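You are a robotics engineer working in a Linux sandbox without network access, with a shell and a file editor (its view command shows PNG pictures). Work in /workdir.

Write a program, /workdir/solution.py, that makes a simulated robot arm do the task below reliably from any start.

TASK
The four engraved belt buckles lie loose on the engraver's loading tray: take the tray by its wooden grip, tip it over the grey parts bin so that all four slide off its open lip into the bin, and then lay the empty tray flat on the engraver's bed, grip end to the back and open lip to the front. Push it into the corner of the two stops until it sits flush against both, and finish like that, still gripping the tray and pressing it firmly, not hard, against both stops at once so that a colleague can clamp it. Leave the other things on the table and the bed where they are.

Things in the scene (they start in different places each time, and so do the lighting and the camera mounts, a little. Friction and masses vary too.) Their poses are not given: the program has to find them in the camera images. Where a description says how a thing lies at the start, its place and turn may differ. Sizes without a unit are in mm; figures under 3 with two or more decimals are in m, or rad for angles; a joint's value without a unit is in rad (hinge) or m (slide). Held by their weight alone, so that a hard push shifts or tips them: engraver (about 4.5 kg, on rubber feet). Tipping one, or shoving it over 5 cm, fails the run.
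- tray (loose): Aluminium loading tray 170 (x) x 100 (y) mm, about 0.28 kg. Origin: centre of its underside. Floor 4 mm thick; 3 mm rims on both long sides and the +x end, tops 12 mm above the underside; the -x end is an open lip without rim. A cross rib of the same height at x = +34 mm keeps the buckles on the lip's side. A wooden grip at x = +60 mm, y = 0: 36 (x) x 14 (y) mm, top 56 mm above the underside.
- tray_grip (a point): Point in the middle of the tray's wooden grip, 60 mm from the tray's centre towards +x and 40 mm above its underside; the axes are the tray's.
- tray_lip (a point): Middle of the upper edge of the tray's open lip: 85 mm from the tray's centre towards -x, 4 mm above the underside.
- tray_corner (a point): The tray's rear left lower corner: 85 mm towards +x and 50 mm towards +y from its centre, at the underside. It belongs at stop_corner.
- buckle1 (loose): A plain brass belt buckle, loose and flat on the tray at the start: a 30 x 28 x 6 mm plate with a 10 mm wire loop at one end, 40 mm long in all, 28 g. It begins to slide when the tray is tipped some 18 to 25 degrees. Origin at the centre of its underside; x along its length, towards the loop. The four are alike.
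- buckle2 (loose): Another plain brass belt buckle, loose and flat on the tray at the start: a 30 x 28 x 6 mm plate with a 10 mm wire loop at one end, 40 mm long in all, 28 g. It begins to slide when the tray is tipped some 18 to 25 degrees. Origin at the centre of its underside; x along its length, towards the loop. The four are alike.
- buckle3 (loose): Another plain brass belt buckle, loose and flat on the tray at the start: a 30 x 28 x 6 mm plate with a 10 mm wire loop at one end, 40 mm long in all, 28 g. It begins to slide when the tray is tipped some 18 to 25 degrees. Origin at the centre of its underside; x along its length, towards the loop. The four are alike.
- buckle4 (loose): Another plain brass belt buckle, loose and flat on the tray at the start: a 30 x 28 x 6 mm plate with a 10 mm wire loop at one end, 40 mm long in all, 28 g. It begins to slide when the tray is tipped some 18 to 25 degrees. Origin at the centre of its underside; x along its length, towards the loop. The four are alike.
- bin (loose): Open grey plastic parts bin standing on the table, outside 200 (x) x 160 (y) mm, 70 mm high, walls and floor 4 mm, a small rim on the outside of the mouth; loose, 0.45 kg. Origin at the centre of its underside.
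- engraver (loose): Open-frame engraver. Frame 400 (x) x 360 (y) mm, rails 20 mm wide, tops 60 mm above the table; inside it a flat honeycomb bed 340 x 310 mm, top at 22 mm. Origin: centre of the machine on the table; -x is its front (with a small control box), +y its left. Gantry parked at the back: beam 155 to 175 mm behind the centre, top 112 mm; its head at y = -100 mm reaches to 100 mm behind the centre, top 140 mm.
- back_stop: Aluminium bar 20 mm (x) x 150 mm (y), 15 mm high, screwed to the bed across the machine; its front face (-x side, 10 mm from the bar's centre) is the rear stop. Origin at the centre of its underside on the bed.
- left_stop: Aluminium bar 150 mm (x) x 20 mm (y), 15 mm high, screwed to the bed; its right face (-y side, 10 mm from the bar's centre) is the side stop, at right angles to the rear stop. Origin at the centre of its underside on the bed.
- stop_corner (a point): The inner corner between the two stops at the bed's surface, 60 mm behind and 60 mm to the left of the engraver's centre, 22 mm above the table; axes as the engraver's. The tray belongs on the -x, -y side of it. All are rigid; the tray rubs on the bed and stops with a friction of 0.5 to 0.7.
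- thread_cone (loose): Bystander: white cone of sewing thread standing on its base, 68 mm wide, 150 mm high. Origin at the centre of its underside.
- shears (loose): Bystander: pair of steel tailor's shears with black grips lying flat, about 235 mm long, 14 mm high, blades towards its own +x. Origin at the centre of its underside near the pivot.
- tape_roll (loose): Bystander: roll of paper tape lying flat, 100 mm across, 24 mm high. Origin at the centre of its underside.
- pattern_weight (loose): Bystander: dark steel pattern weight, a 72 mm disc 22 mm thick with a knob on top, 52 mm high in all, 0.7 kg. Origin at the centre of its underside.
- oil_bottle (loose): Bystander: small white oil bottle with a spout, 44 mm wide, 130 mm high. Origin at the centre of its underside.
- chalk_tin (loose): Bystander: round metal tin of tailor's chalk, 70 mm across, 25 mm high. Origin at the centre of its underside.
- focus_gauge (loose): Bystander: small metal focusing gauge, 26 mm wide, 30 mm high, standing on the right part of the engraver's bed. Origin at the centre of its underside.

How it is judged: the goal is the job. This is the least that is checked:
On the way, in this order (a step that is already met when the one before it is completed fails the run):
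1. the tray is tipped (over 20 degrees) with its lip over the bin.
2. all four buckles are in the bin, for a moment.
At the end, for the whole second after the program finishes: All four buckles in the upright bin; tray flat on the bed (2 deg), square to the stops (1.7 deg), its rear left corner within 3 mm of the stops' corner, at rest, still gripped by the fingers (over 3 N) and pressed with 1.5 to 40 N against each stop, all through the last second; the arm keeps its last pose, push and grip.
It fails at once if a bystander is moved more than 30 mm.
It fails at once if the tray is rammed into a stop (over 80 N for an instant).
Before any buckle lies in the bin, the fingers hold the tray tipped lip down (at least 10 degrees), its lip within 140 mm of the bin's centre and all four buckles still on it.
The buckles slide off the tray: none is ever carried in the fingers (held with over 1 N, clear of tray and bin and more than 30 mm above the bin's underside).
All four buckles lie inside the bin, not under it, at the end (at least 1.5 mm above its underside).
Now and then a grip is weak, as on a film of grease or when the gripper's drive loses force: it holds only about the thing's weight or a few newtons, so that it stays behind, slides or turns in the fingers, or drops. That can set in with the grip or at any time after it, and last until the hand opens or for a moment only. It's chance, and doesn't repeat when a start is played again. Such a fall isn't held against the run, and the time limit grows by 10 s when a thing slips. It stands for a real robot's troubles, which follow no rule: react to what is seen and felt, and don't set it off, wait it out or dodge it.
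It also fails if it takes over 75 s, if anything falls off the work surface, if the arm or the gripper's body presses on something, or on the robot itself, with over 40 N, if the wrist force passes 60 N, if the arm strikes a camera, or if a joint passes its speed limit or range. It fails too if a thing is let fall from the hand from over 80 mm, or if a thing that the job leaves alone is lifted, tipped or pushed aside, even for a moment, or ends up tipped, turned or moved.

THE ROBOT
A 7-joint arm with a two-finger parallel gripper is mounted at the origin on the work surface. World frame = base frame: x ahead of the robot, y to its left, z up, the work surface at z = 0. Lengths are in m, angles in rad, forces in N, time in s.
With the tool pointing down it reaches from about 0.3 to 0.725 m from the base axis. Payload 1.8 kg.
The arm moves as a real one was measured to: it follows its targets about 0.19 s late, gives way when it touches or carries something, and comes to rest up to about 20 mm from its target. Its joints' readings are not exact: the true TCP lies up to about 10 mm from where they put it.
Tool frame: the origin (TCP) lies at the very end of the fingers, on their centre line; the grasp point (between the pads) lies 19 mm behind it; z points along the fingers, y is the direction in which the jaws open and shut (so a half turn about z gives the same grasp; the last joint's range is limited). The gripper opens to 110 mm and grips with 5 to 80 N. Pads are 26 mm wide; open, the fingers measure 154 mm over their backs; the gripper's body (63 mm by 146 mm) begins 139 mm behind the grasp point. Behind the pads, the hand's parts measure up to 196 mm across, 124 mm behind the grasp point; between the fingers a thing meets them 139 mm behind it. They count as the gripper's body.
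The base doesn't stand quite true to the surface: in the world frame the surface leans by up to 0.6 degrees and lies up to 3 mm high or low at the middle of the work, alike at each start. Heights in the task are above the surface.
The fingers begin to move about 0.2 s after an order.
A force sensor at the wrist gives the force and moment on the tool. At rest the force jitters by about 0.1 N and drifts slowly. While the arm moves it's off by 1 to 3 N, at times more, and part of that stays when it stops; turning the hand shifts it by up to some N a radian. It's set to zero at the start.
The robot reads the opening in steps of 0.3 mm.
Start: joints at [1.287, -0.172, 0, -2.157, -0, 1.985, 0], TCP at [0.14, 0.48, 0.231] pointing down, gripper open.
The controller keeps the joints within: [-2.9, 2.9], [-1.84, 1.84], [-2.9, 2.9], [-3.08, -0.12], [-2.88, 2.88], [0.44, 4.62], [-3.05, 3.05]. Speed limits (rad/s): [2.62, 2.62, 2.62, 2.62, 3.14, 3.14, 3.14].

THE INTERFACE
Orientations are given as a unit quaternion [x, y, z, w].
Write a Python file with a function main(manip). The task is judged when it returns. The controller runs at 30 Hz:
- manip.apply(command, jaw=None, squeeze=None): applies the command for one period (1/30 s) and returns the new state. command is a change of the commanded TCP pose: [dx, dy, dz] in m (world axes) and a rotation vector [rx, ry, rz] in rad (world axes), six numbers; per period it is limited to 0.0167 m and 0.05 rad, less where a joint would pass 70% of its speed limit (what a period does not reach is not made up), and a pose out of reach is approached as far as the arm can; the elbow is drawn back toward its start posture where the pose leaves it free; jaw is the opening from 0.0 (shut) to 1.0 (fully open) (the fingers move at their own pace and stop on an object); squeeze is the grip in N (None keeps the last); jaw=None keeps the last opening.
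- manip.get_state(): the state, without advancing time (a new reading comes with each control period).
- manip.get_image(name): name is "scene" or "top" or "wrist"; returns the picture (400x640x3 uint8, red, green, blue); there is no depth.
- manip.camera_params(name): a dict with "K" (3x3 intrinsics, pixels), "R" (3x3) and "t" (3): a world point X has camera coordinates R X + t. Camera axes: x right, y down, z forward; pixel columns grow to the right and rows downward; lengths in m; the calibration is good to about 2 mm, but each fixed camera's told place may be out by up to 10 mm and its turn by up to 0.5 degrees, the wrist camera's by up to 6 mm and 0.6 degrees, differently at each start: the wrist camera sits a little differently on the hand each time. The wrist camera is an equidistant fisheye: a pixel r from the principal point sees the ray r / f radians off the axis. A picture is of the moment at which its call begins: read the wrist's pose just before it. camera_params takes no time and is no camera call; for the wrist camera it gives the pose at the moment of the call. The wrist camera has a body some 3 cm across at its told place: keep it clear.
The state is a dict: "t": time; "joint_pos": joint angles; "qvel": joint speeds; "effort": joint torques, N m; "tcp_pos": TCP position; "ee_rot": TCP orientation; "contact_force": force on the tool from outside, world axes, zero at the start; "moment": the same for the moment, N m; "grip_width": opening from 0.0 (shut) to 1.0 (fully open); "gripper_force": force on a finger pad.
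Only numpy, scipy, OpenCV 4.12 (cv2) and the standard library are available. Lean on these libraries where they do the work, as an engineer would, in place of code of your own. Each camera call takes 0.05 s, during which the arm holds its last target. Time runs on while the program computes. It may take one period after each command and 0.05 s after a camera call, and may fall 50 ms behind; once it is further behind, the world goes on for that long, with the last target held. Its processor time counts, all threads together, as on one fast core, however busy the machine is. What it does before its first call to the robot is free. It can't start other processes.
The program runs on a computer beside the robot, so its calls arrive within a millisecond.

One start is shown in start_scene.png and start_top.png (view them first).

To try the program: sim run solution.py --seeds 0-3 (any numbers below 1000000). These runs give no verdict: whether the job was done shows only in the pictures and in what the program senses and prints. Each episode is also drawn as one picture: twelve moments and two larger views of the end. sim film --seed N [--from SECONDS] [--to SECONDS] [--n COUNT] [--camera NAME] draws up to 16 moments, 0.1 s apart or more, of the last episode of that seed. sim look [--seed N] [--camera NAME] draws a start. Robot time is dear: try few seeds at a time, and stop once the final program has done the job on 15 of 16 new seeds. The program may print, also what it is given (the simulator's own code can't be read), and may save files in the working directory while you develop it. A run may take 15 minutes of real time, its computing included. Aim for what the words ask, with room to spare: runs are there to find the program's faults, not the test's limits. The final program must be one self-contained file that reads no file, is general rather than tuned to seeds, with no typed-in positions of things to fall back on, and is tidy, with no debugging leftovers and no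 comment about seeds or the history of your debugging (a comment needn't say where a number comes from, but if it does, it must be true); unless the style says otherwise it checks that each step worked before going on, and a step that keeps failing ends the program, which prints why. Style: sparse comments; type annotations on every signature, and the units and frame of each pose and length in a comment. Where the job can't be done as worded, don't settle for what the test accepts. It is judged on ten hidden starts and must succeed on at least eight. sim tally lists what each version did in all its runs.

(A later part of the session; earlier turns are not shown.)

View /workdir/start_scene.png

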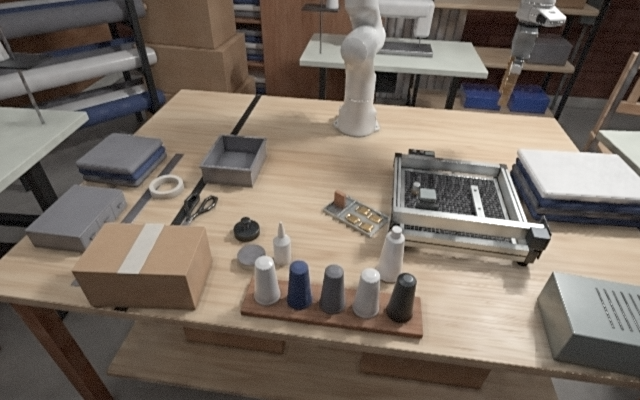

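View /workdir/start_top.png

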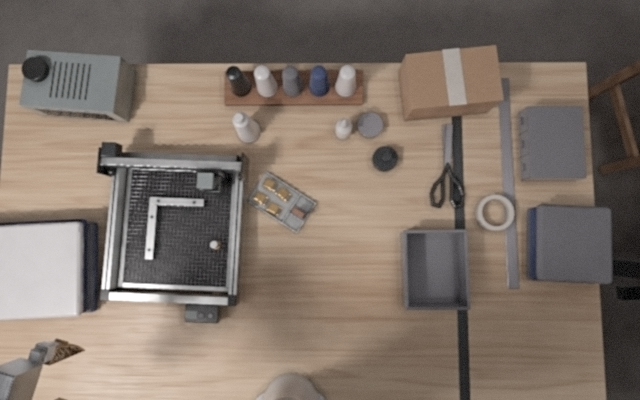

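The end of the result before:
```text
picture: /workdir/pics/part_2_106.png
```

```bash
cd /workdir && python3 - <<'E'
import cv2,numpy as np
c=[('48_103',995,960),('52_104',1010,905),('52_105',990,985),('48_102',1013,945)]
cv2.imwrite('z.png',np.hstack([cv2.resize(cv2.imread(f'pics/film_{n}.png')[y-45:y+45,x-40:x+40],None,fx=4,fy=4,interpolation=cv2.INTER_CUBIC) for n,x,y in c]))
E
sim film --seed 104 --from 19 --to 23 --n 9 --camera wrist
```

View /workdir/z.png

View /workdir/pics/part_2_106.png

```text
picture: /workdir/pics/part_3_104.png
```

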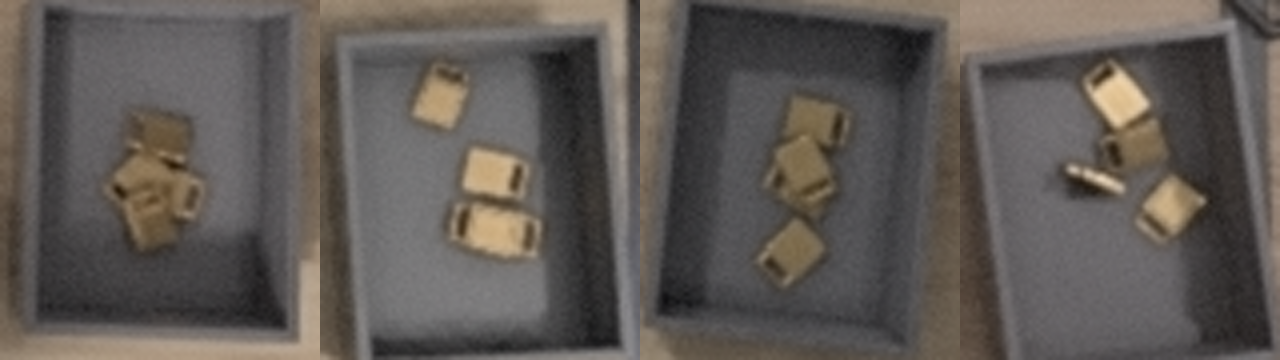

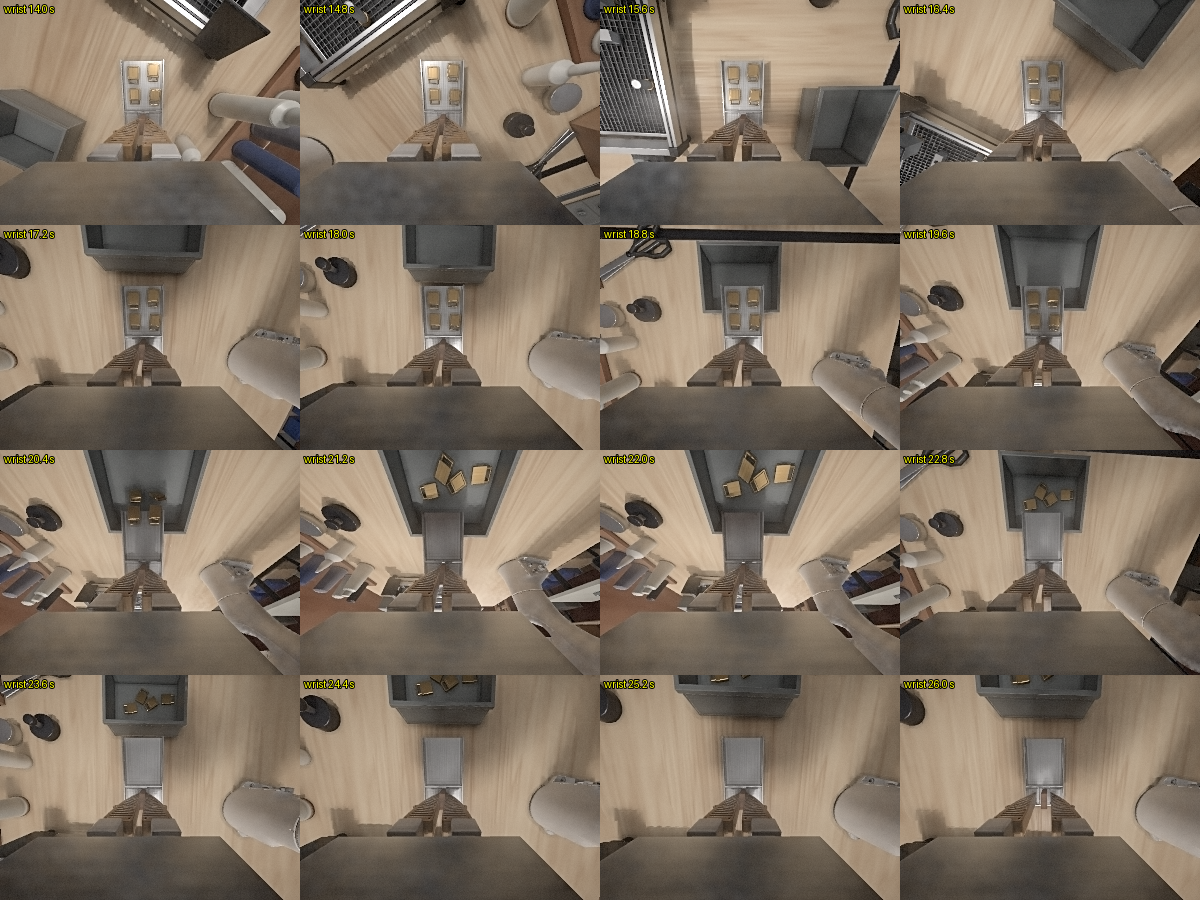

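```bash
cd /workdir && sim run solution.py --seeds 108-111
```

```text
seed 108: ran (65.58 s, 1.36 s of it while the program computed)
  peaks (forces smoothed over 0.04 s; joint_speed as a share of its limit): {'wrist_N': 18.79, 'joint_speed': 0.48}
  printed:
    11.5 s: the grip has given way
    30.3 s: the tray has slipped in the fingers
    43.0 s: the grip has given way
    64.3 s: seated; corner off by 1.0 and 0.1 mm, pushing 12.7 N to the rear and 12.1 N to the left
seed 109: ran (36.74 s, 1.09 s of it while the program computed)
  peaks (forces smoothed over 0.04 s; joint_speed as a share of its limit): {'wrist_N': 18.69, 'joint_speed': 0.47}
  printed:
    35.4 s: seated; corner off by 0.6 and -1.7 mm, pushing 13.6 N to the rear and 11.9 N to the left
seed 110: ran (40.06 s, 1.61 s of it while the program computed)
  peaks (forces smoothed over 0.04 s; joint_speed as a share of its limit): {'wrist_N': 20.71, 'joint_speed': 0.44}
  printed:
    38.8 s: seated; corner off by 0.4 and -0.8 mm, pushing 13.2 N to the rear and 12.8 N to the left
seed 111: ran (38.56 s, 1.27 s of it while the program computed)
  peaks (forces smoothed over 0.04 s; joint_speed as a share of its limit): {'wrist_N': 20.73, 'joint_speed': 0.47}
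  printed:
    37.3 s: seated; corner off by -0.3 and -0.9 mm, pushing 13.1 N to the rear and 12.2 N to the left
seed 108 drawn, picture: /workdir/pics/film_56_108.png
seed 109 drawn, picture: /workdir/pics/film_56_109.png
seed 110 drawn, picture: /workdir/pics/film_56_110.png
seed 111 drawn, picture: /workdir/pics/film_56_111.png
4 run
```

View /workdir/pics/film_56_108.png

View /workdir/pics/film_56_109.png

View /workdir/pics/film_56_110.png

View /workdir/pics/film_56_111.png

```bash
cd /workdir && sim film --seed 108 --from 21 --to 33 --n 16 --camera wrist; sim tally | tail -1
```

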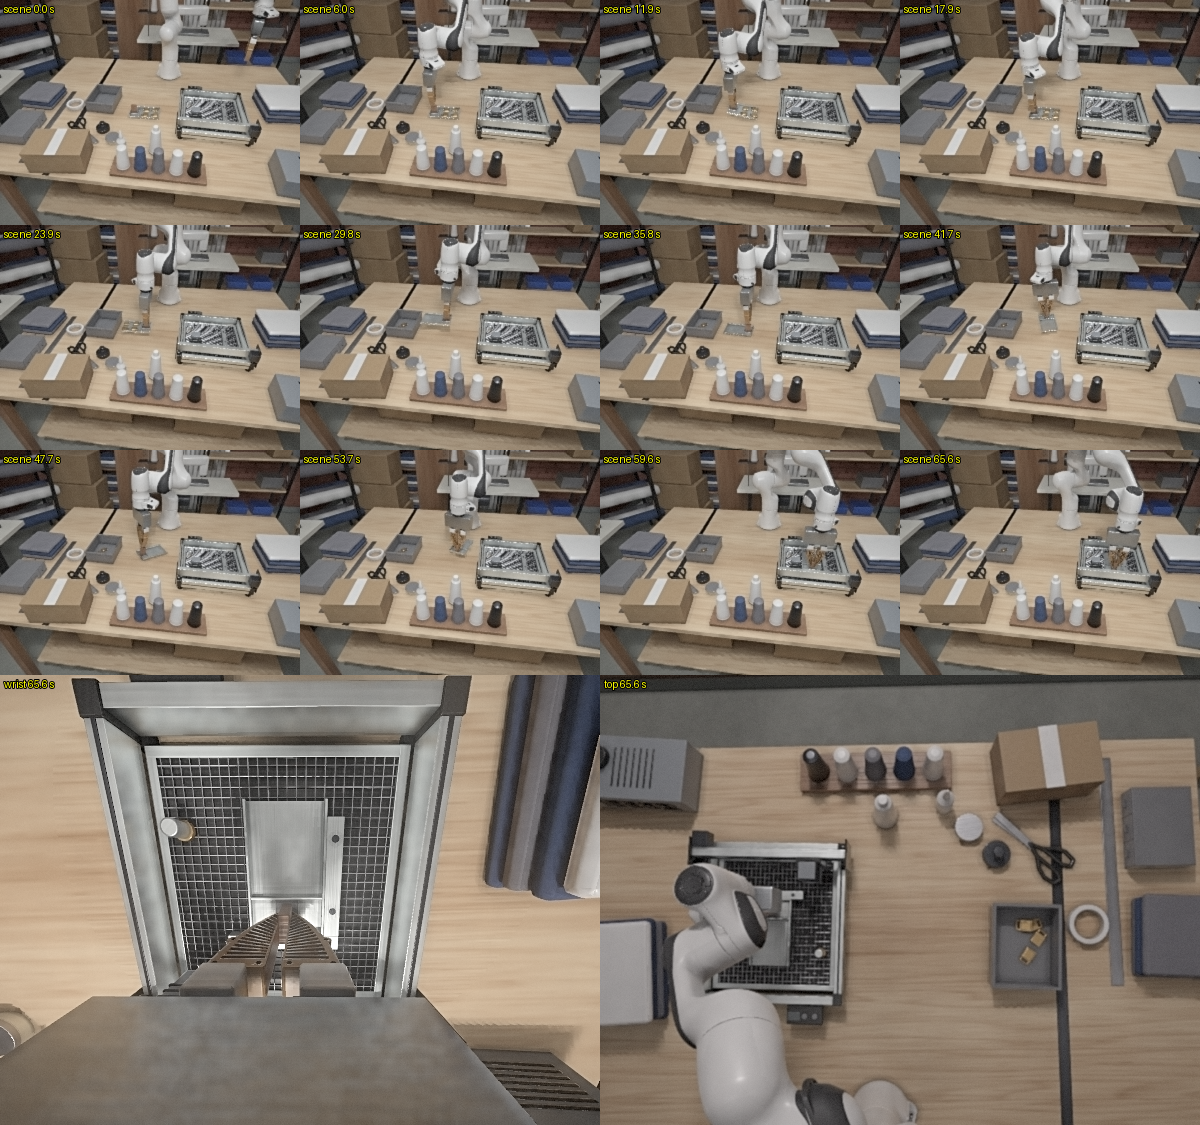

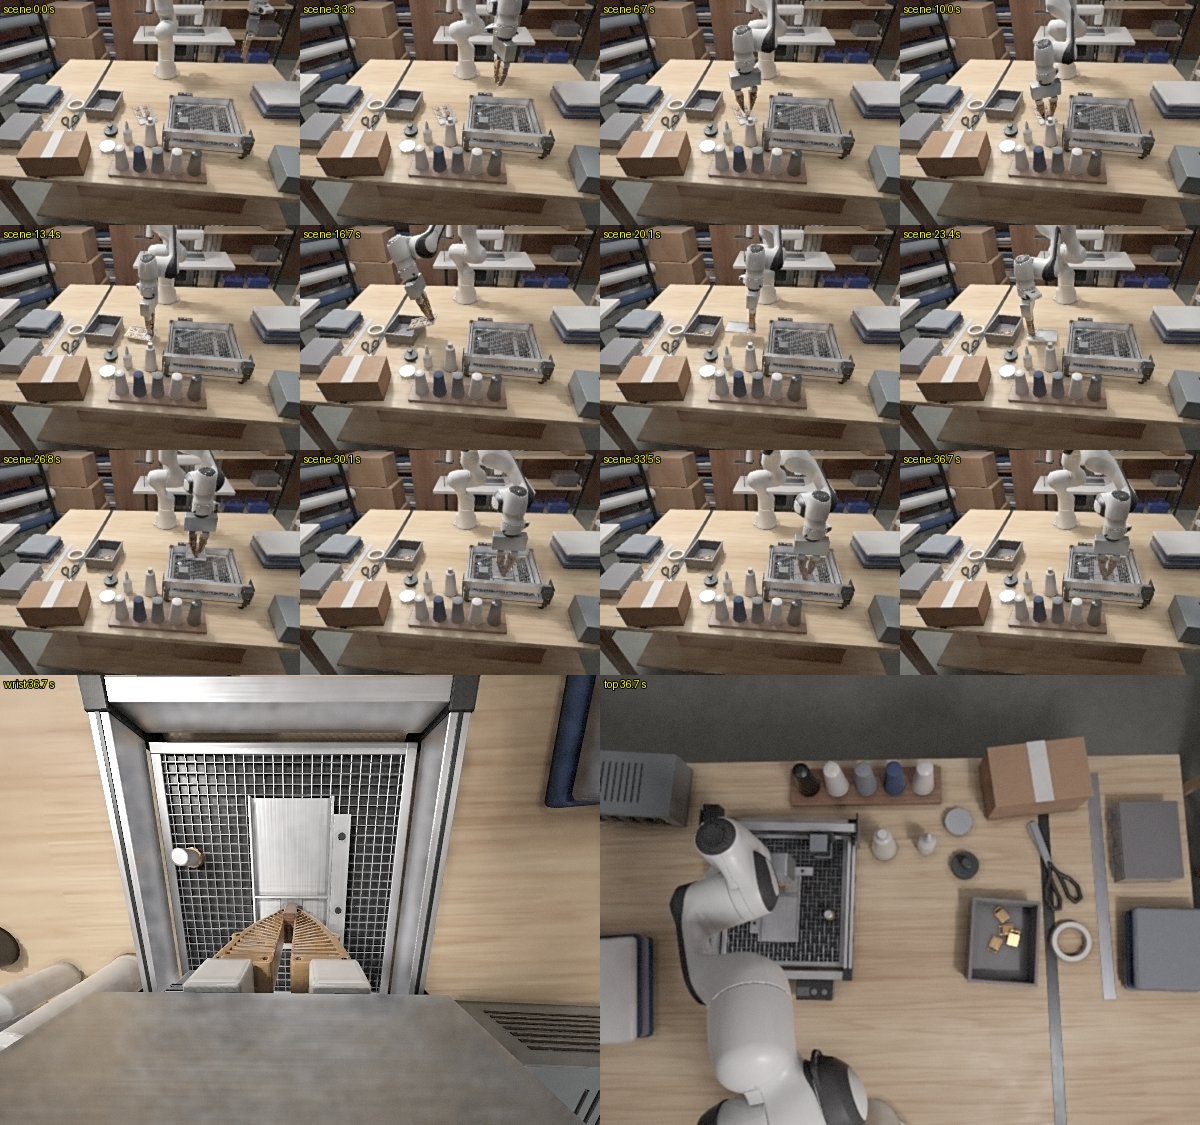

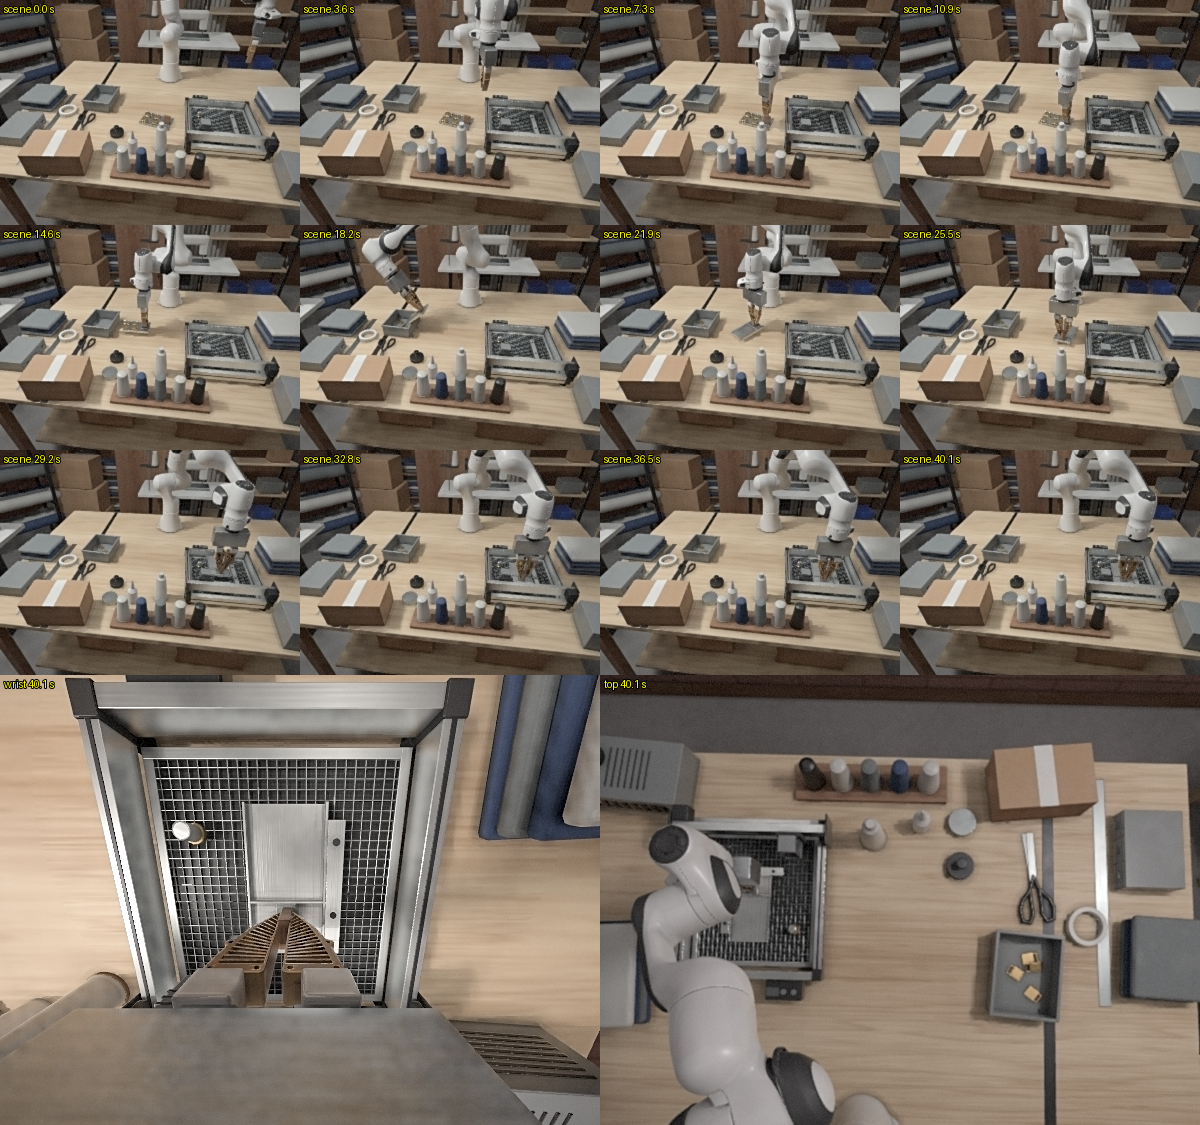

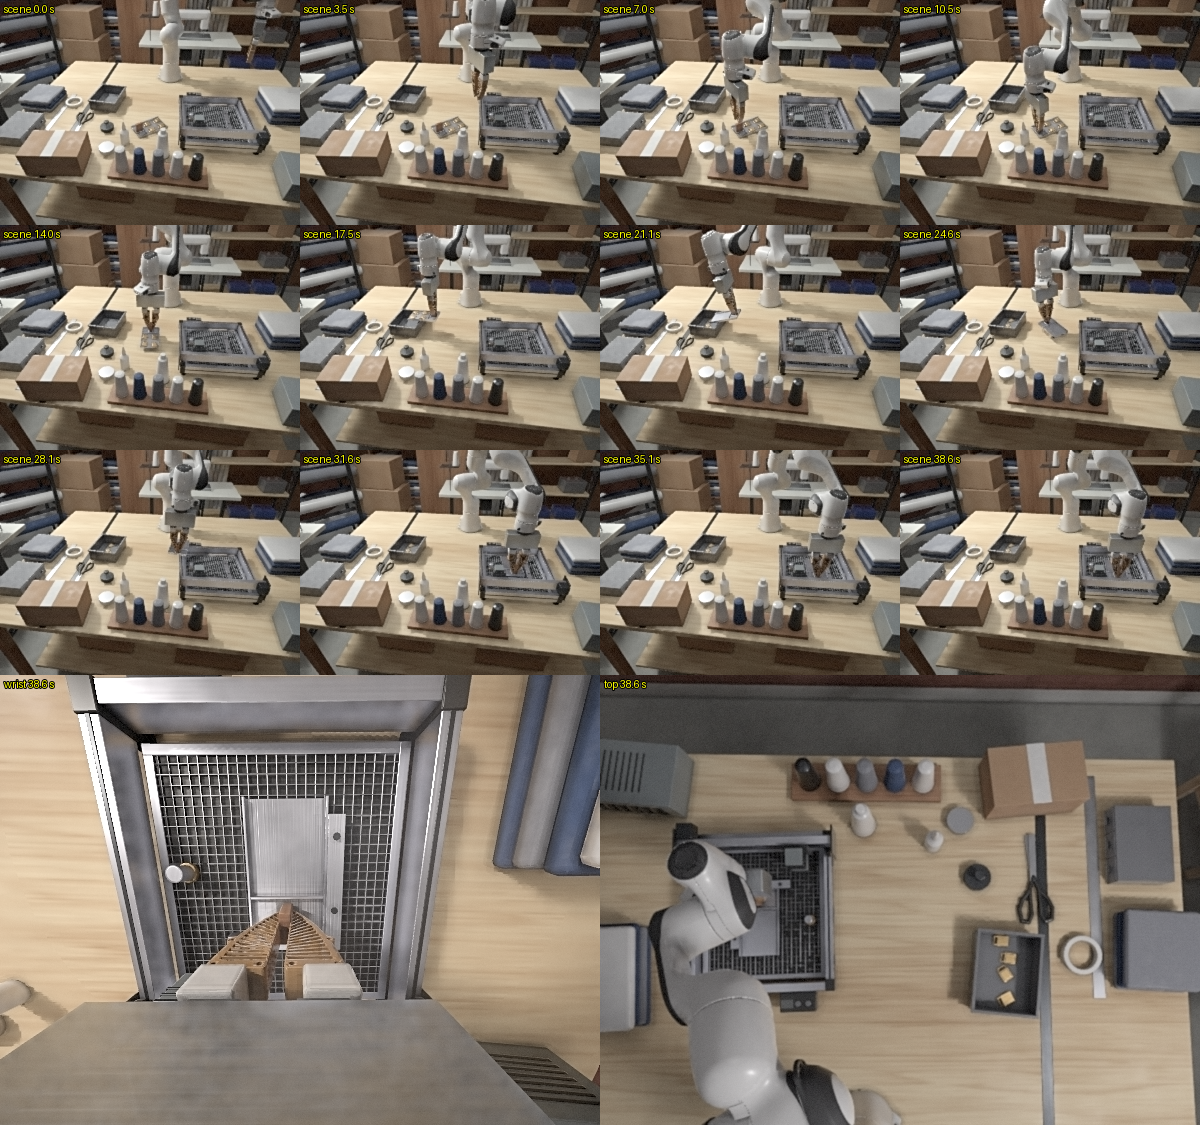

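```text
picture: /workdir/pics/part_4_108.png
version 21, solution.py as it stands: 12 runs, on seeds 100-111; peak wrist force 22 N, highest fall 31 mm, largest shift of a thing to be left alone 0 mm
```

View /workdir/pics/part_4_108.png

```bash
cd /workdir && sim run solution.py --seeds 112-115; sim tally | tail -1
```

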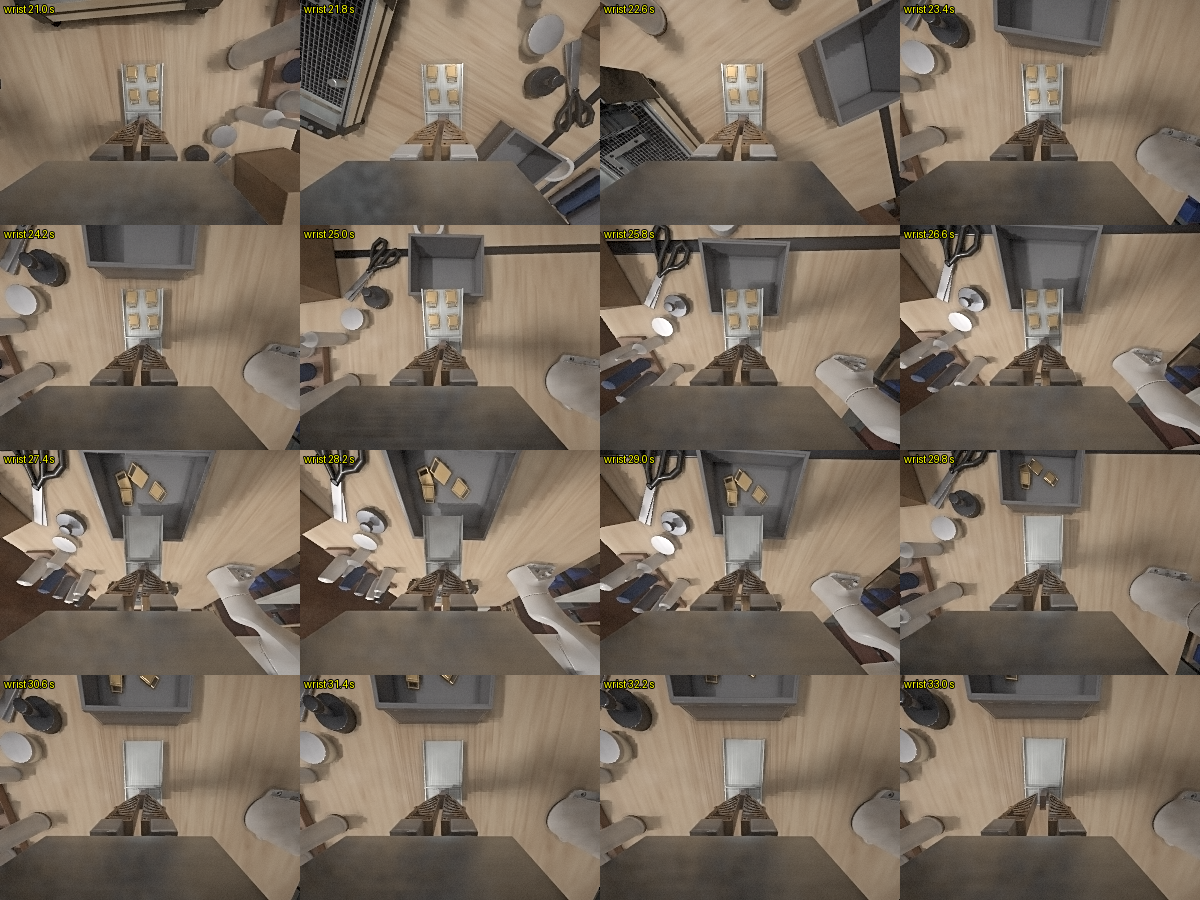

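```text
seed 112: ran (37.41 s, 1.36 s of it while the program computed)
  peaks (forces smoothed over 0.04 s; joint_speed as a share of its limit): {'wrist_N': 21.96, 'joint_speed': 0.44}
  printed:
    36.1 s: seated; corner off by -0.5 and 0.3 mm, pushing 12.8 N to the rear and 12.9 N to the left
seed 113: ran (38.09 s, 1.68 s of it while the program computed)
  peaks (forces smoothed over 0.04 s; joint_speed as a share of its limit): {'wrist_N': 22.28, 'joint_speed': 0.46}
  printed:
    36.8 s: seated; corner off by 0.4 and -1.9 mm, pushing 11.5 N to the rear and 12.0 N to the left
seed 114: ran (39.53 s, 2.12 s of it while the program computed)
  peaks (forces smoothed over 0.04 s; joint_speed as a share of its limit): {'wrist_N': 21.55, 'joint_speed': 0.47}
  printed:
    38.2 s: seated; corner off by -0.1 and -0.8 mm, pushing 12.0 N to the rear and 12.6 N to the left
seed 115: ran (39.88 s, 1.76 s of it while the program computed)
  peaks (forces smoothed over 0.04 s; joint_speed as a share of its limit): {'wrist_N': 22.43, 'joint_speed': 0.47}
  printed:
    38.6 s: seated; corner off by 0.0 and -0.7 mm, pushing 12.1 N to the rear and 11.8 N to the left
seed 112 drawn, picture: /workdir/pics/film_60_112.png
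seed 113 drawn, picture: /workdir/pics/film_60_113.png
seed 114 drawn, picture: /workdir/pics/film_60_114.png
seed 115 drawn, picture: /workdir/pics/film_60_115.png
4 run
version 21, solution.py as it stands: 16 runs, on seeds 100-115; peak wrist force 22 N, highest fall 31 mm, largest shift of a thing to be left alone 0 mm
```

View /workdir/pics/film_60_112.png

View /workdir/pics/film_60_113.png

View /workdir/pics/film_60_114.png

View /workdir/pics/film_60_115.png

```bash
cd /workdir && sim tally
```

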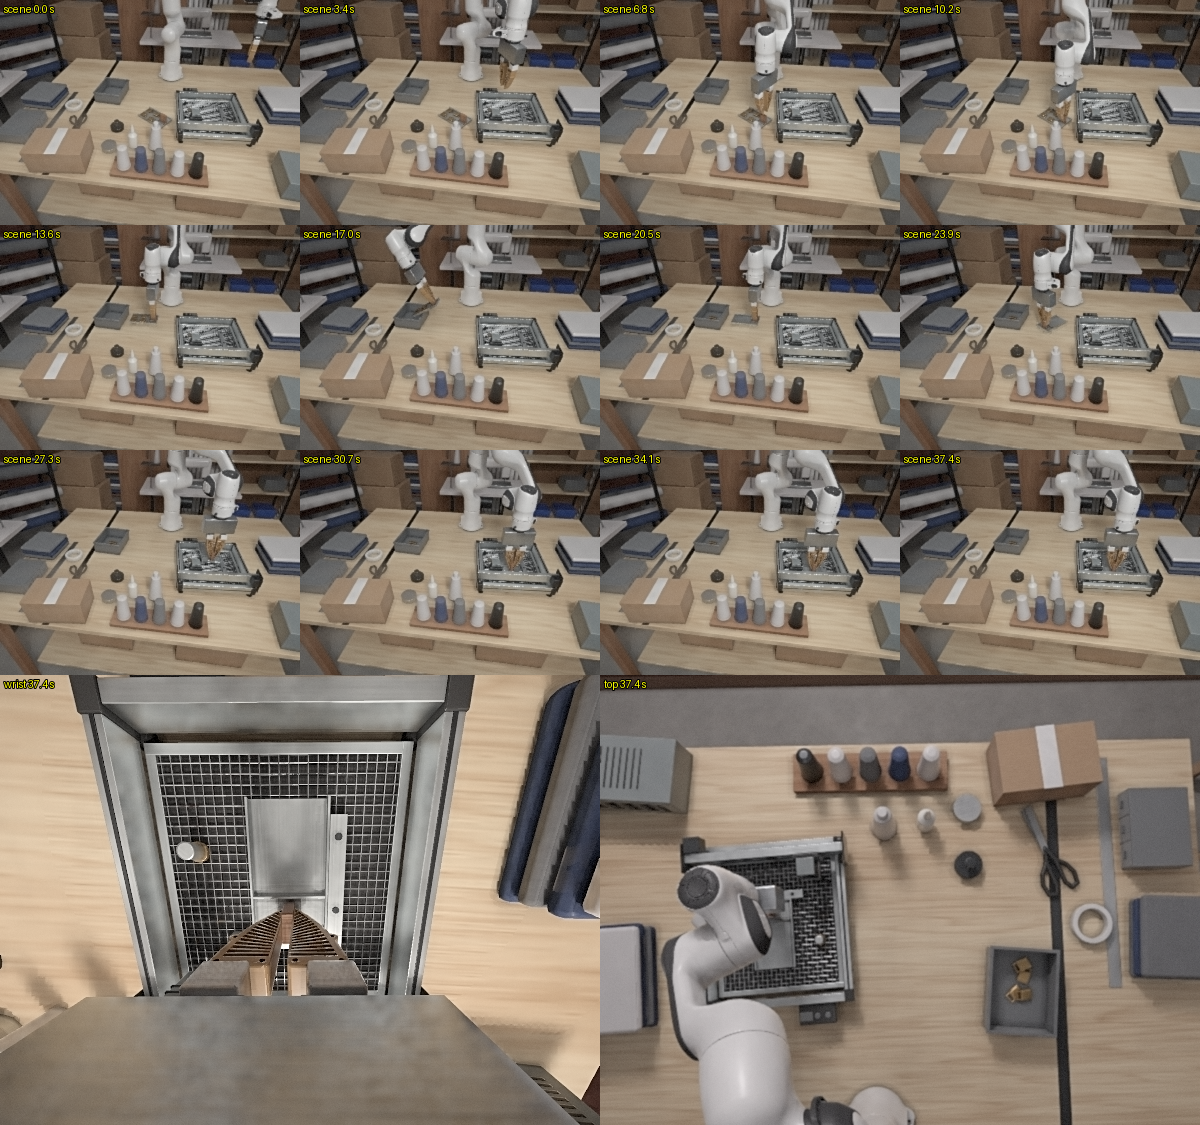

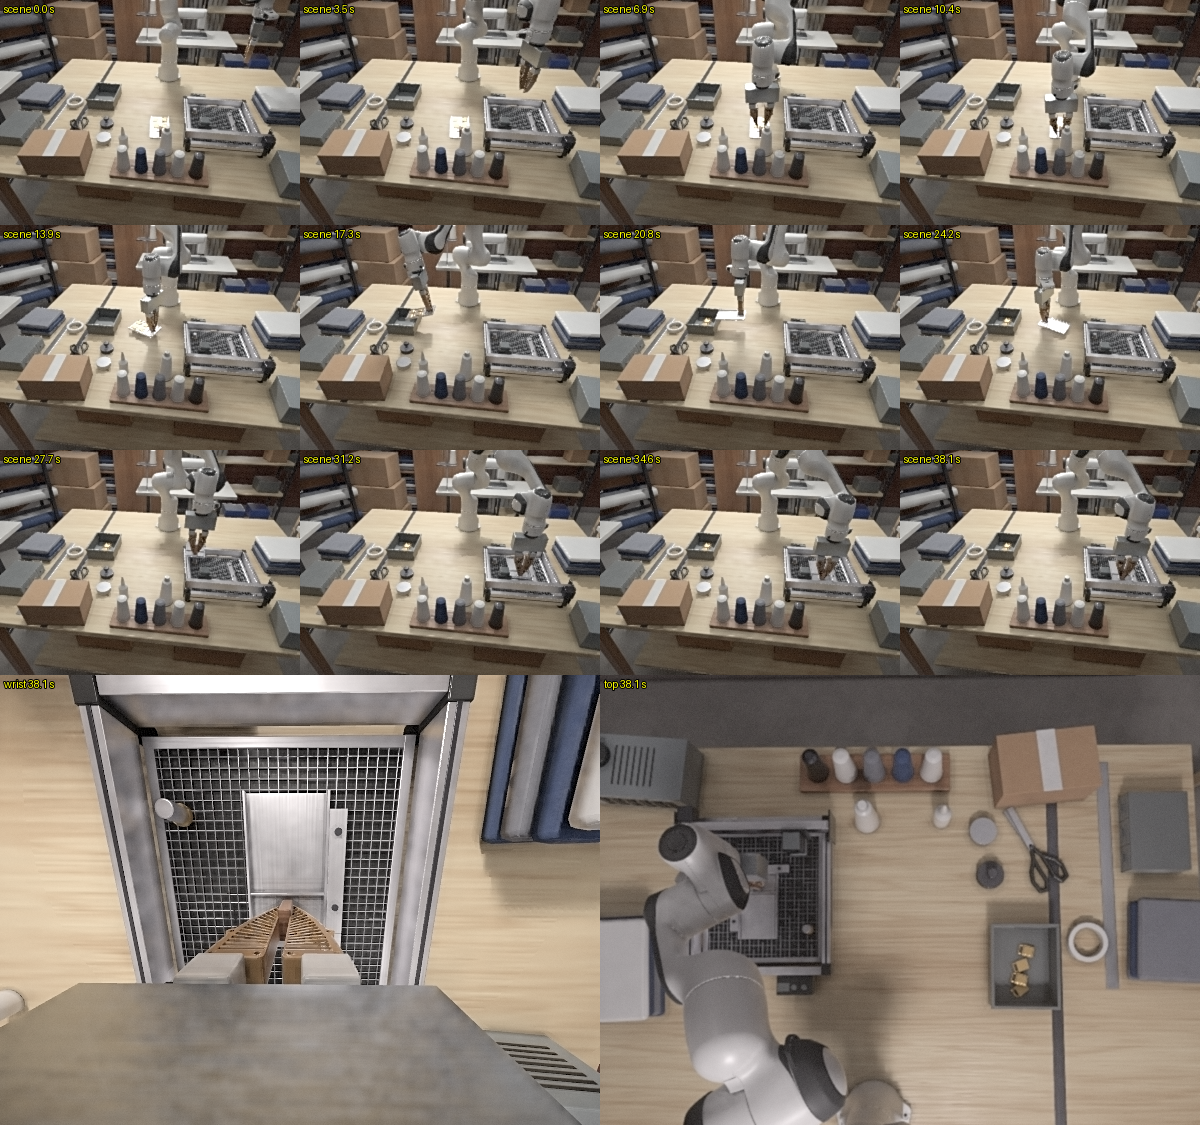

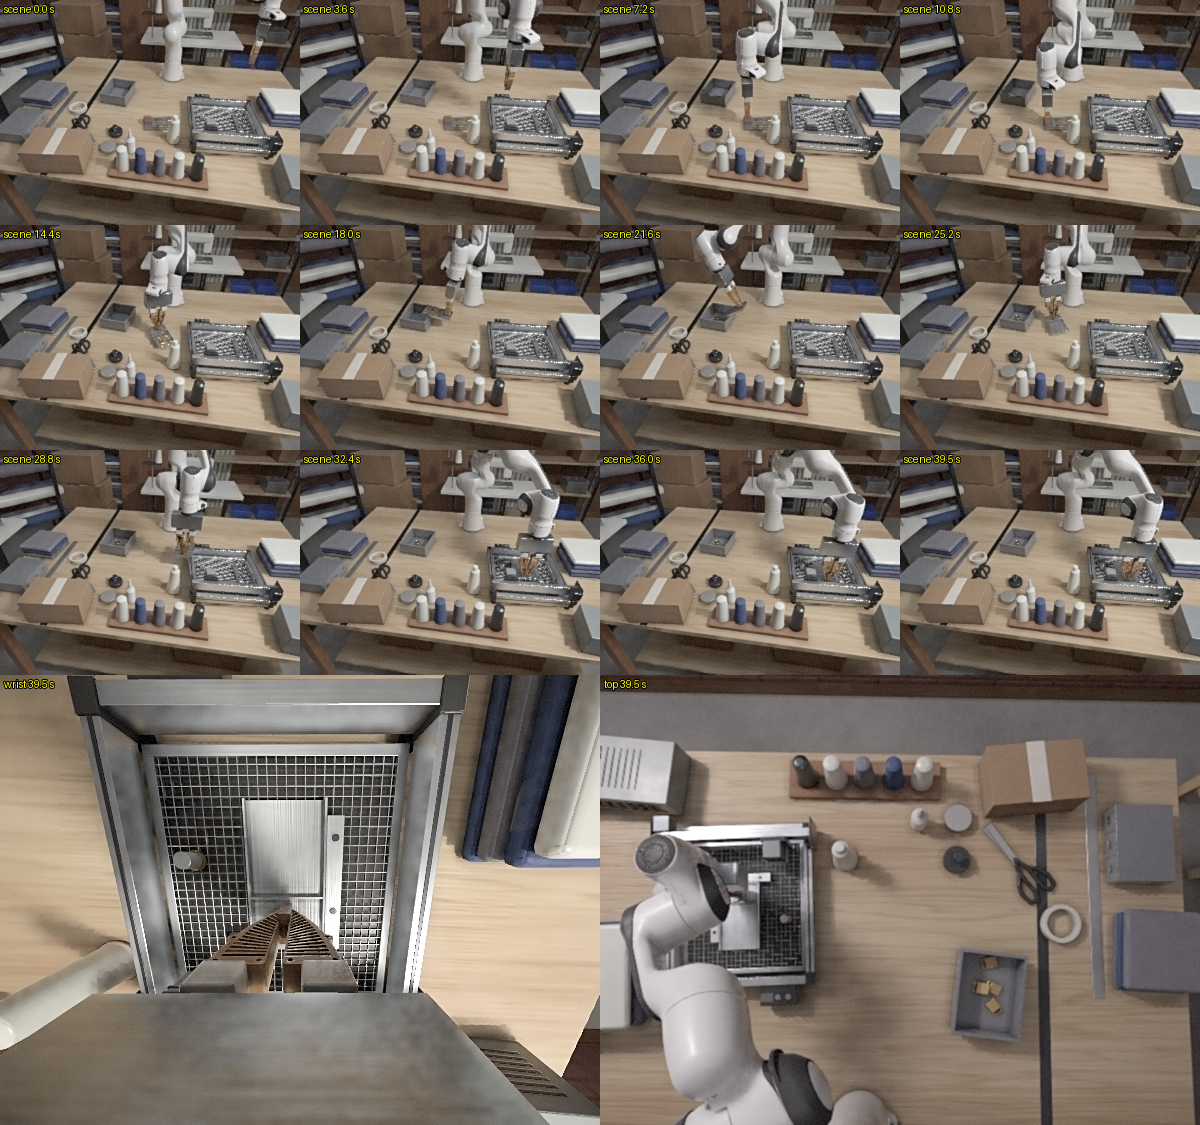

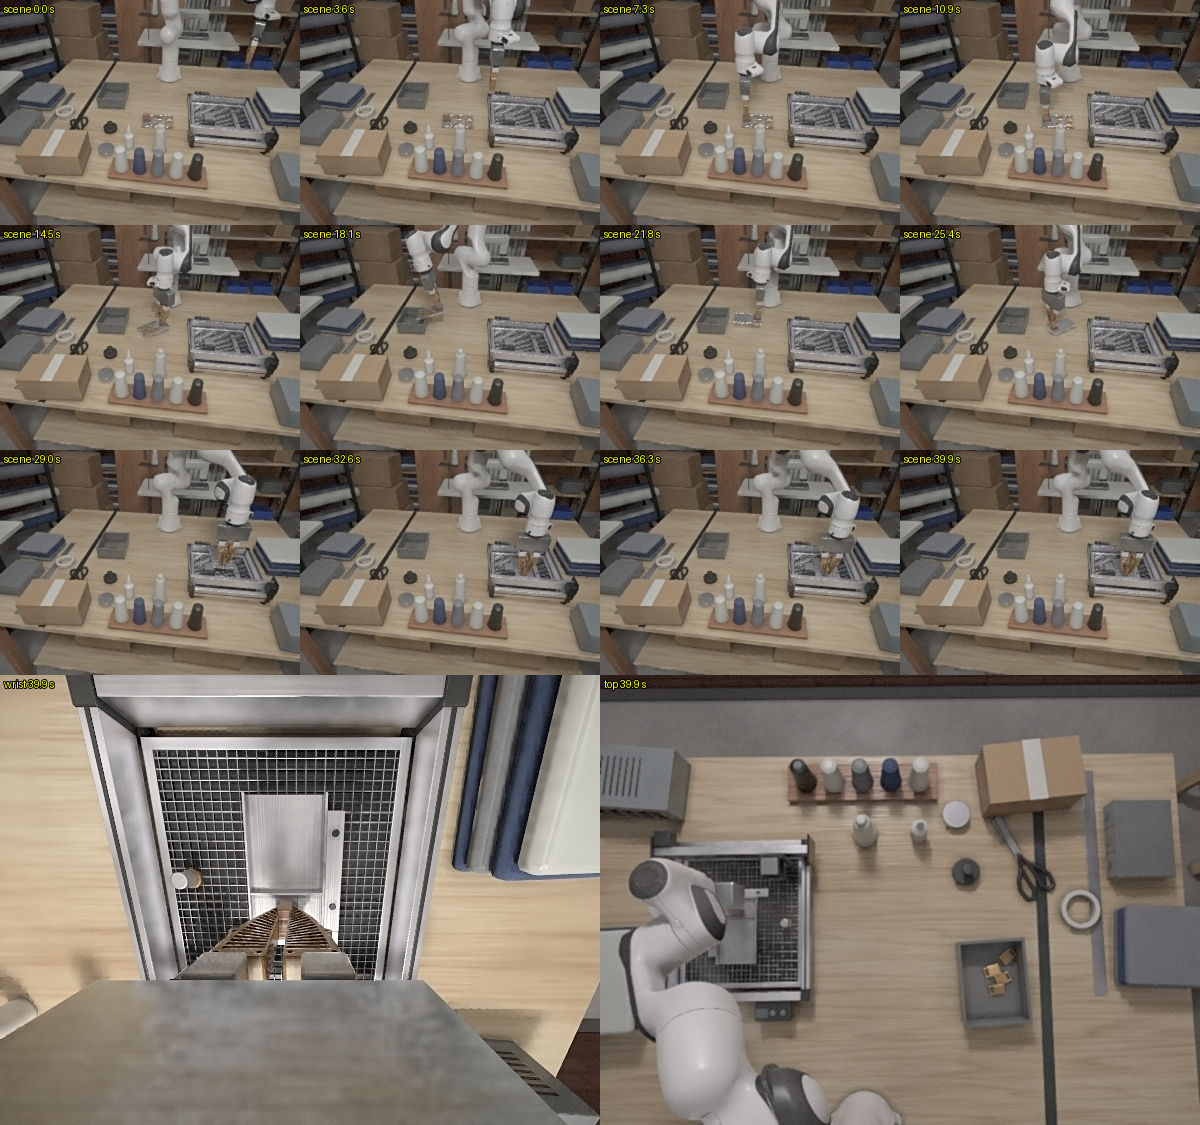

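```text
versions 1-9: 30 runs
version 10, dev_21.py: 1 runs, on seeds 21; peak wrist force 23 N, highest fall 32 mm, largest shift of a thing to be left alone 0 mm
version 11, dev_22.py: 1 runs, on seeds 22; peak wrist force 20 N, highest fall 29 mm, largest shift of a thing to be left alone 0 mm
version 12, dev_23.py: 1 runs, on seeds 23; peak wrist force 5 N, highest fall 25 mm, largest shift of a thing to be left alone 0 mm
version 13, dev_24.py: 1 runs, on seeds 24; peak wrist force 20 N, highest fall 20 mm, largest shift of a thing to be left alone 0 mm
version 14, dev_25.py: 1 runs, on seeds 25; peak wrist force 22 N, highest fall 29 mm, largest shift of a thing to be left alone 0 mm
version 15, dev_26.py: 1 runs, on seeds 26; peak wrist force 21 N, highest fall 30 mm, largest shift of a thing to be left alone 0 mm
version 16, dev_27.py: 1 runs, on seeds 27; peak wrist force 22 N, highest fall 40 mm, largest shift of a thing to be left alone 0 mm
version 17, dev_28.py: 1 runs, on seeds 28; peak wrist force 17 N, highest fall 0 mm, largest shift of a thing to be left alone 0 mm
version 18, dev_29.py: 1 runs, on seeds 29; peak wrist force 20 N, highest fall 30 mm, largest shift of a thing to be left alone 6 mm
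version 19, dev_30.py: 1 runs, on seeds 30; peak wrist force 21 N, highest fall 23 mm, largest shift of a thing to be left alone 0 mm
version 20, dev.py: 4 runs, on seeds 2,4,9,28; peak wrist force 22 N, highest fall 26 mm, largest shift of a thing to be left alone 0 mm
version 21, solution.py as it stands: 16 runs, on seeds 100-115; peak wrist force 22 N, highest fall 31 mm, largest shift of a thing to be left alone 0 mm
```

```bash
cd /workdir && python3 - <<'E'
import cv2,numpy as np
c=[('56_108',1028,942),('56_109',1003,932),('56_110',1026,977),('60_112',1020,985),('60_113',1023,968),('60_114',990,988),('60_115',998,978),('52_107',995,988)]
t=[cv2.resize(cv2.imread(f'pics/film_{n}.png')[y-40:y+40,x-32:x+32],None,fx=5,fy=5,interpolation=cv2.INTER_CUBIC) for n,x,y in c]
cv2.imwrite('z.png',np.vstack([np.hstack(t[:4]),np.hstack(t[4:])]))
E
```

View /workdir/z.png

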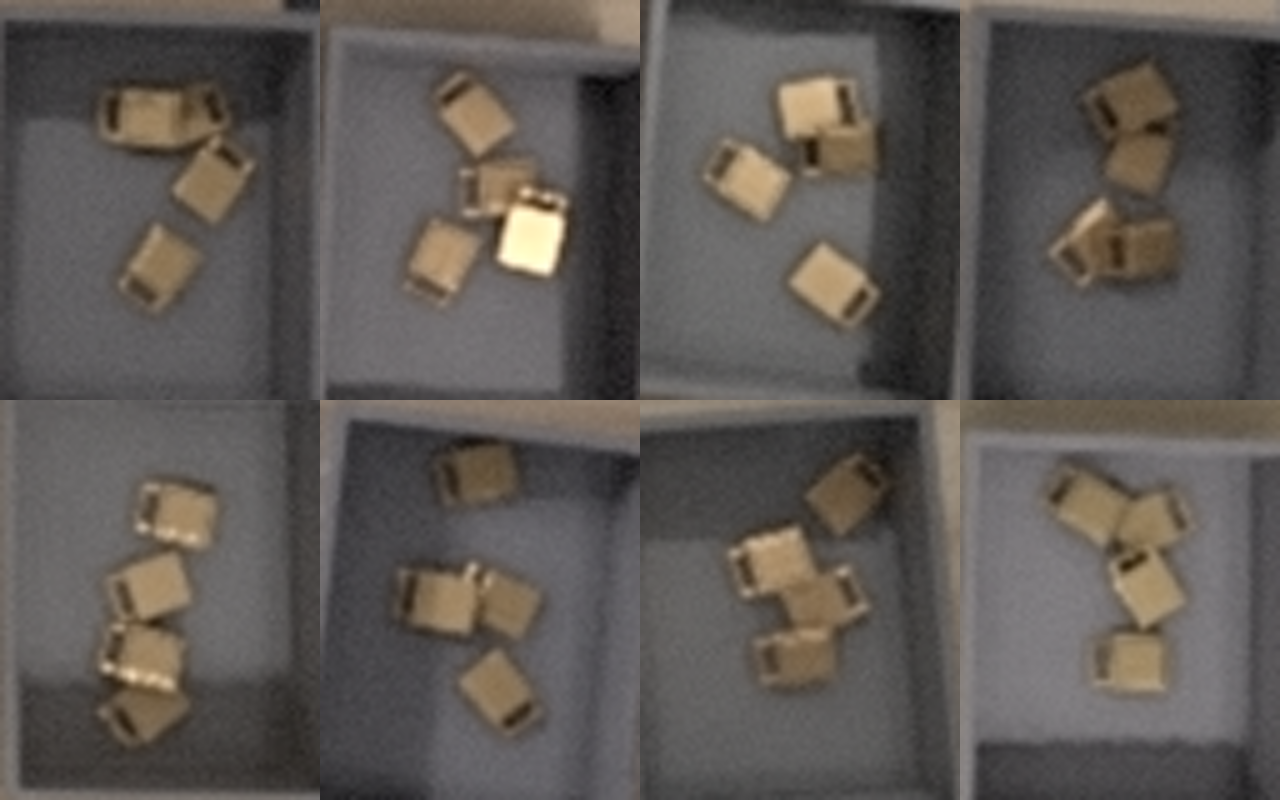

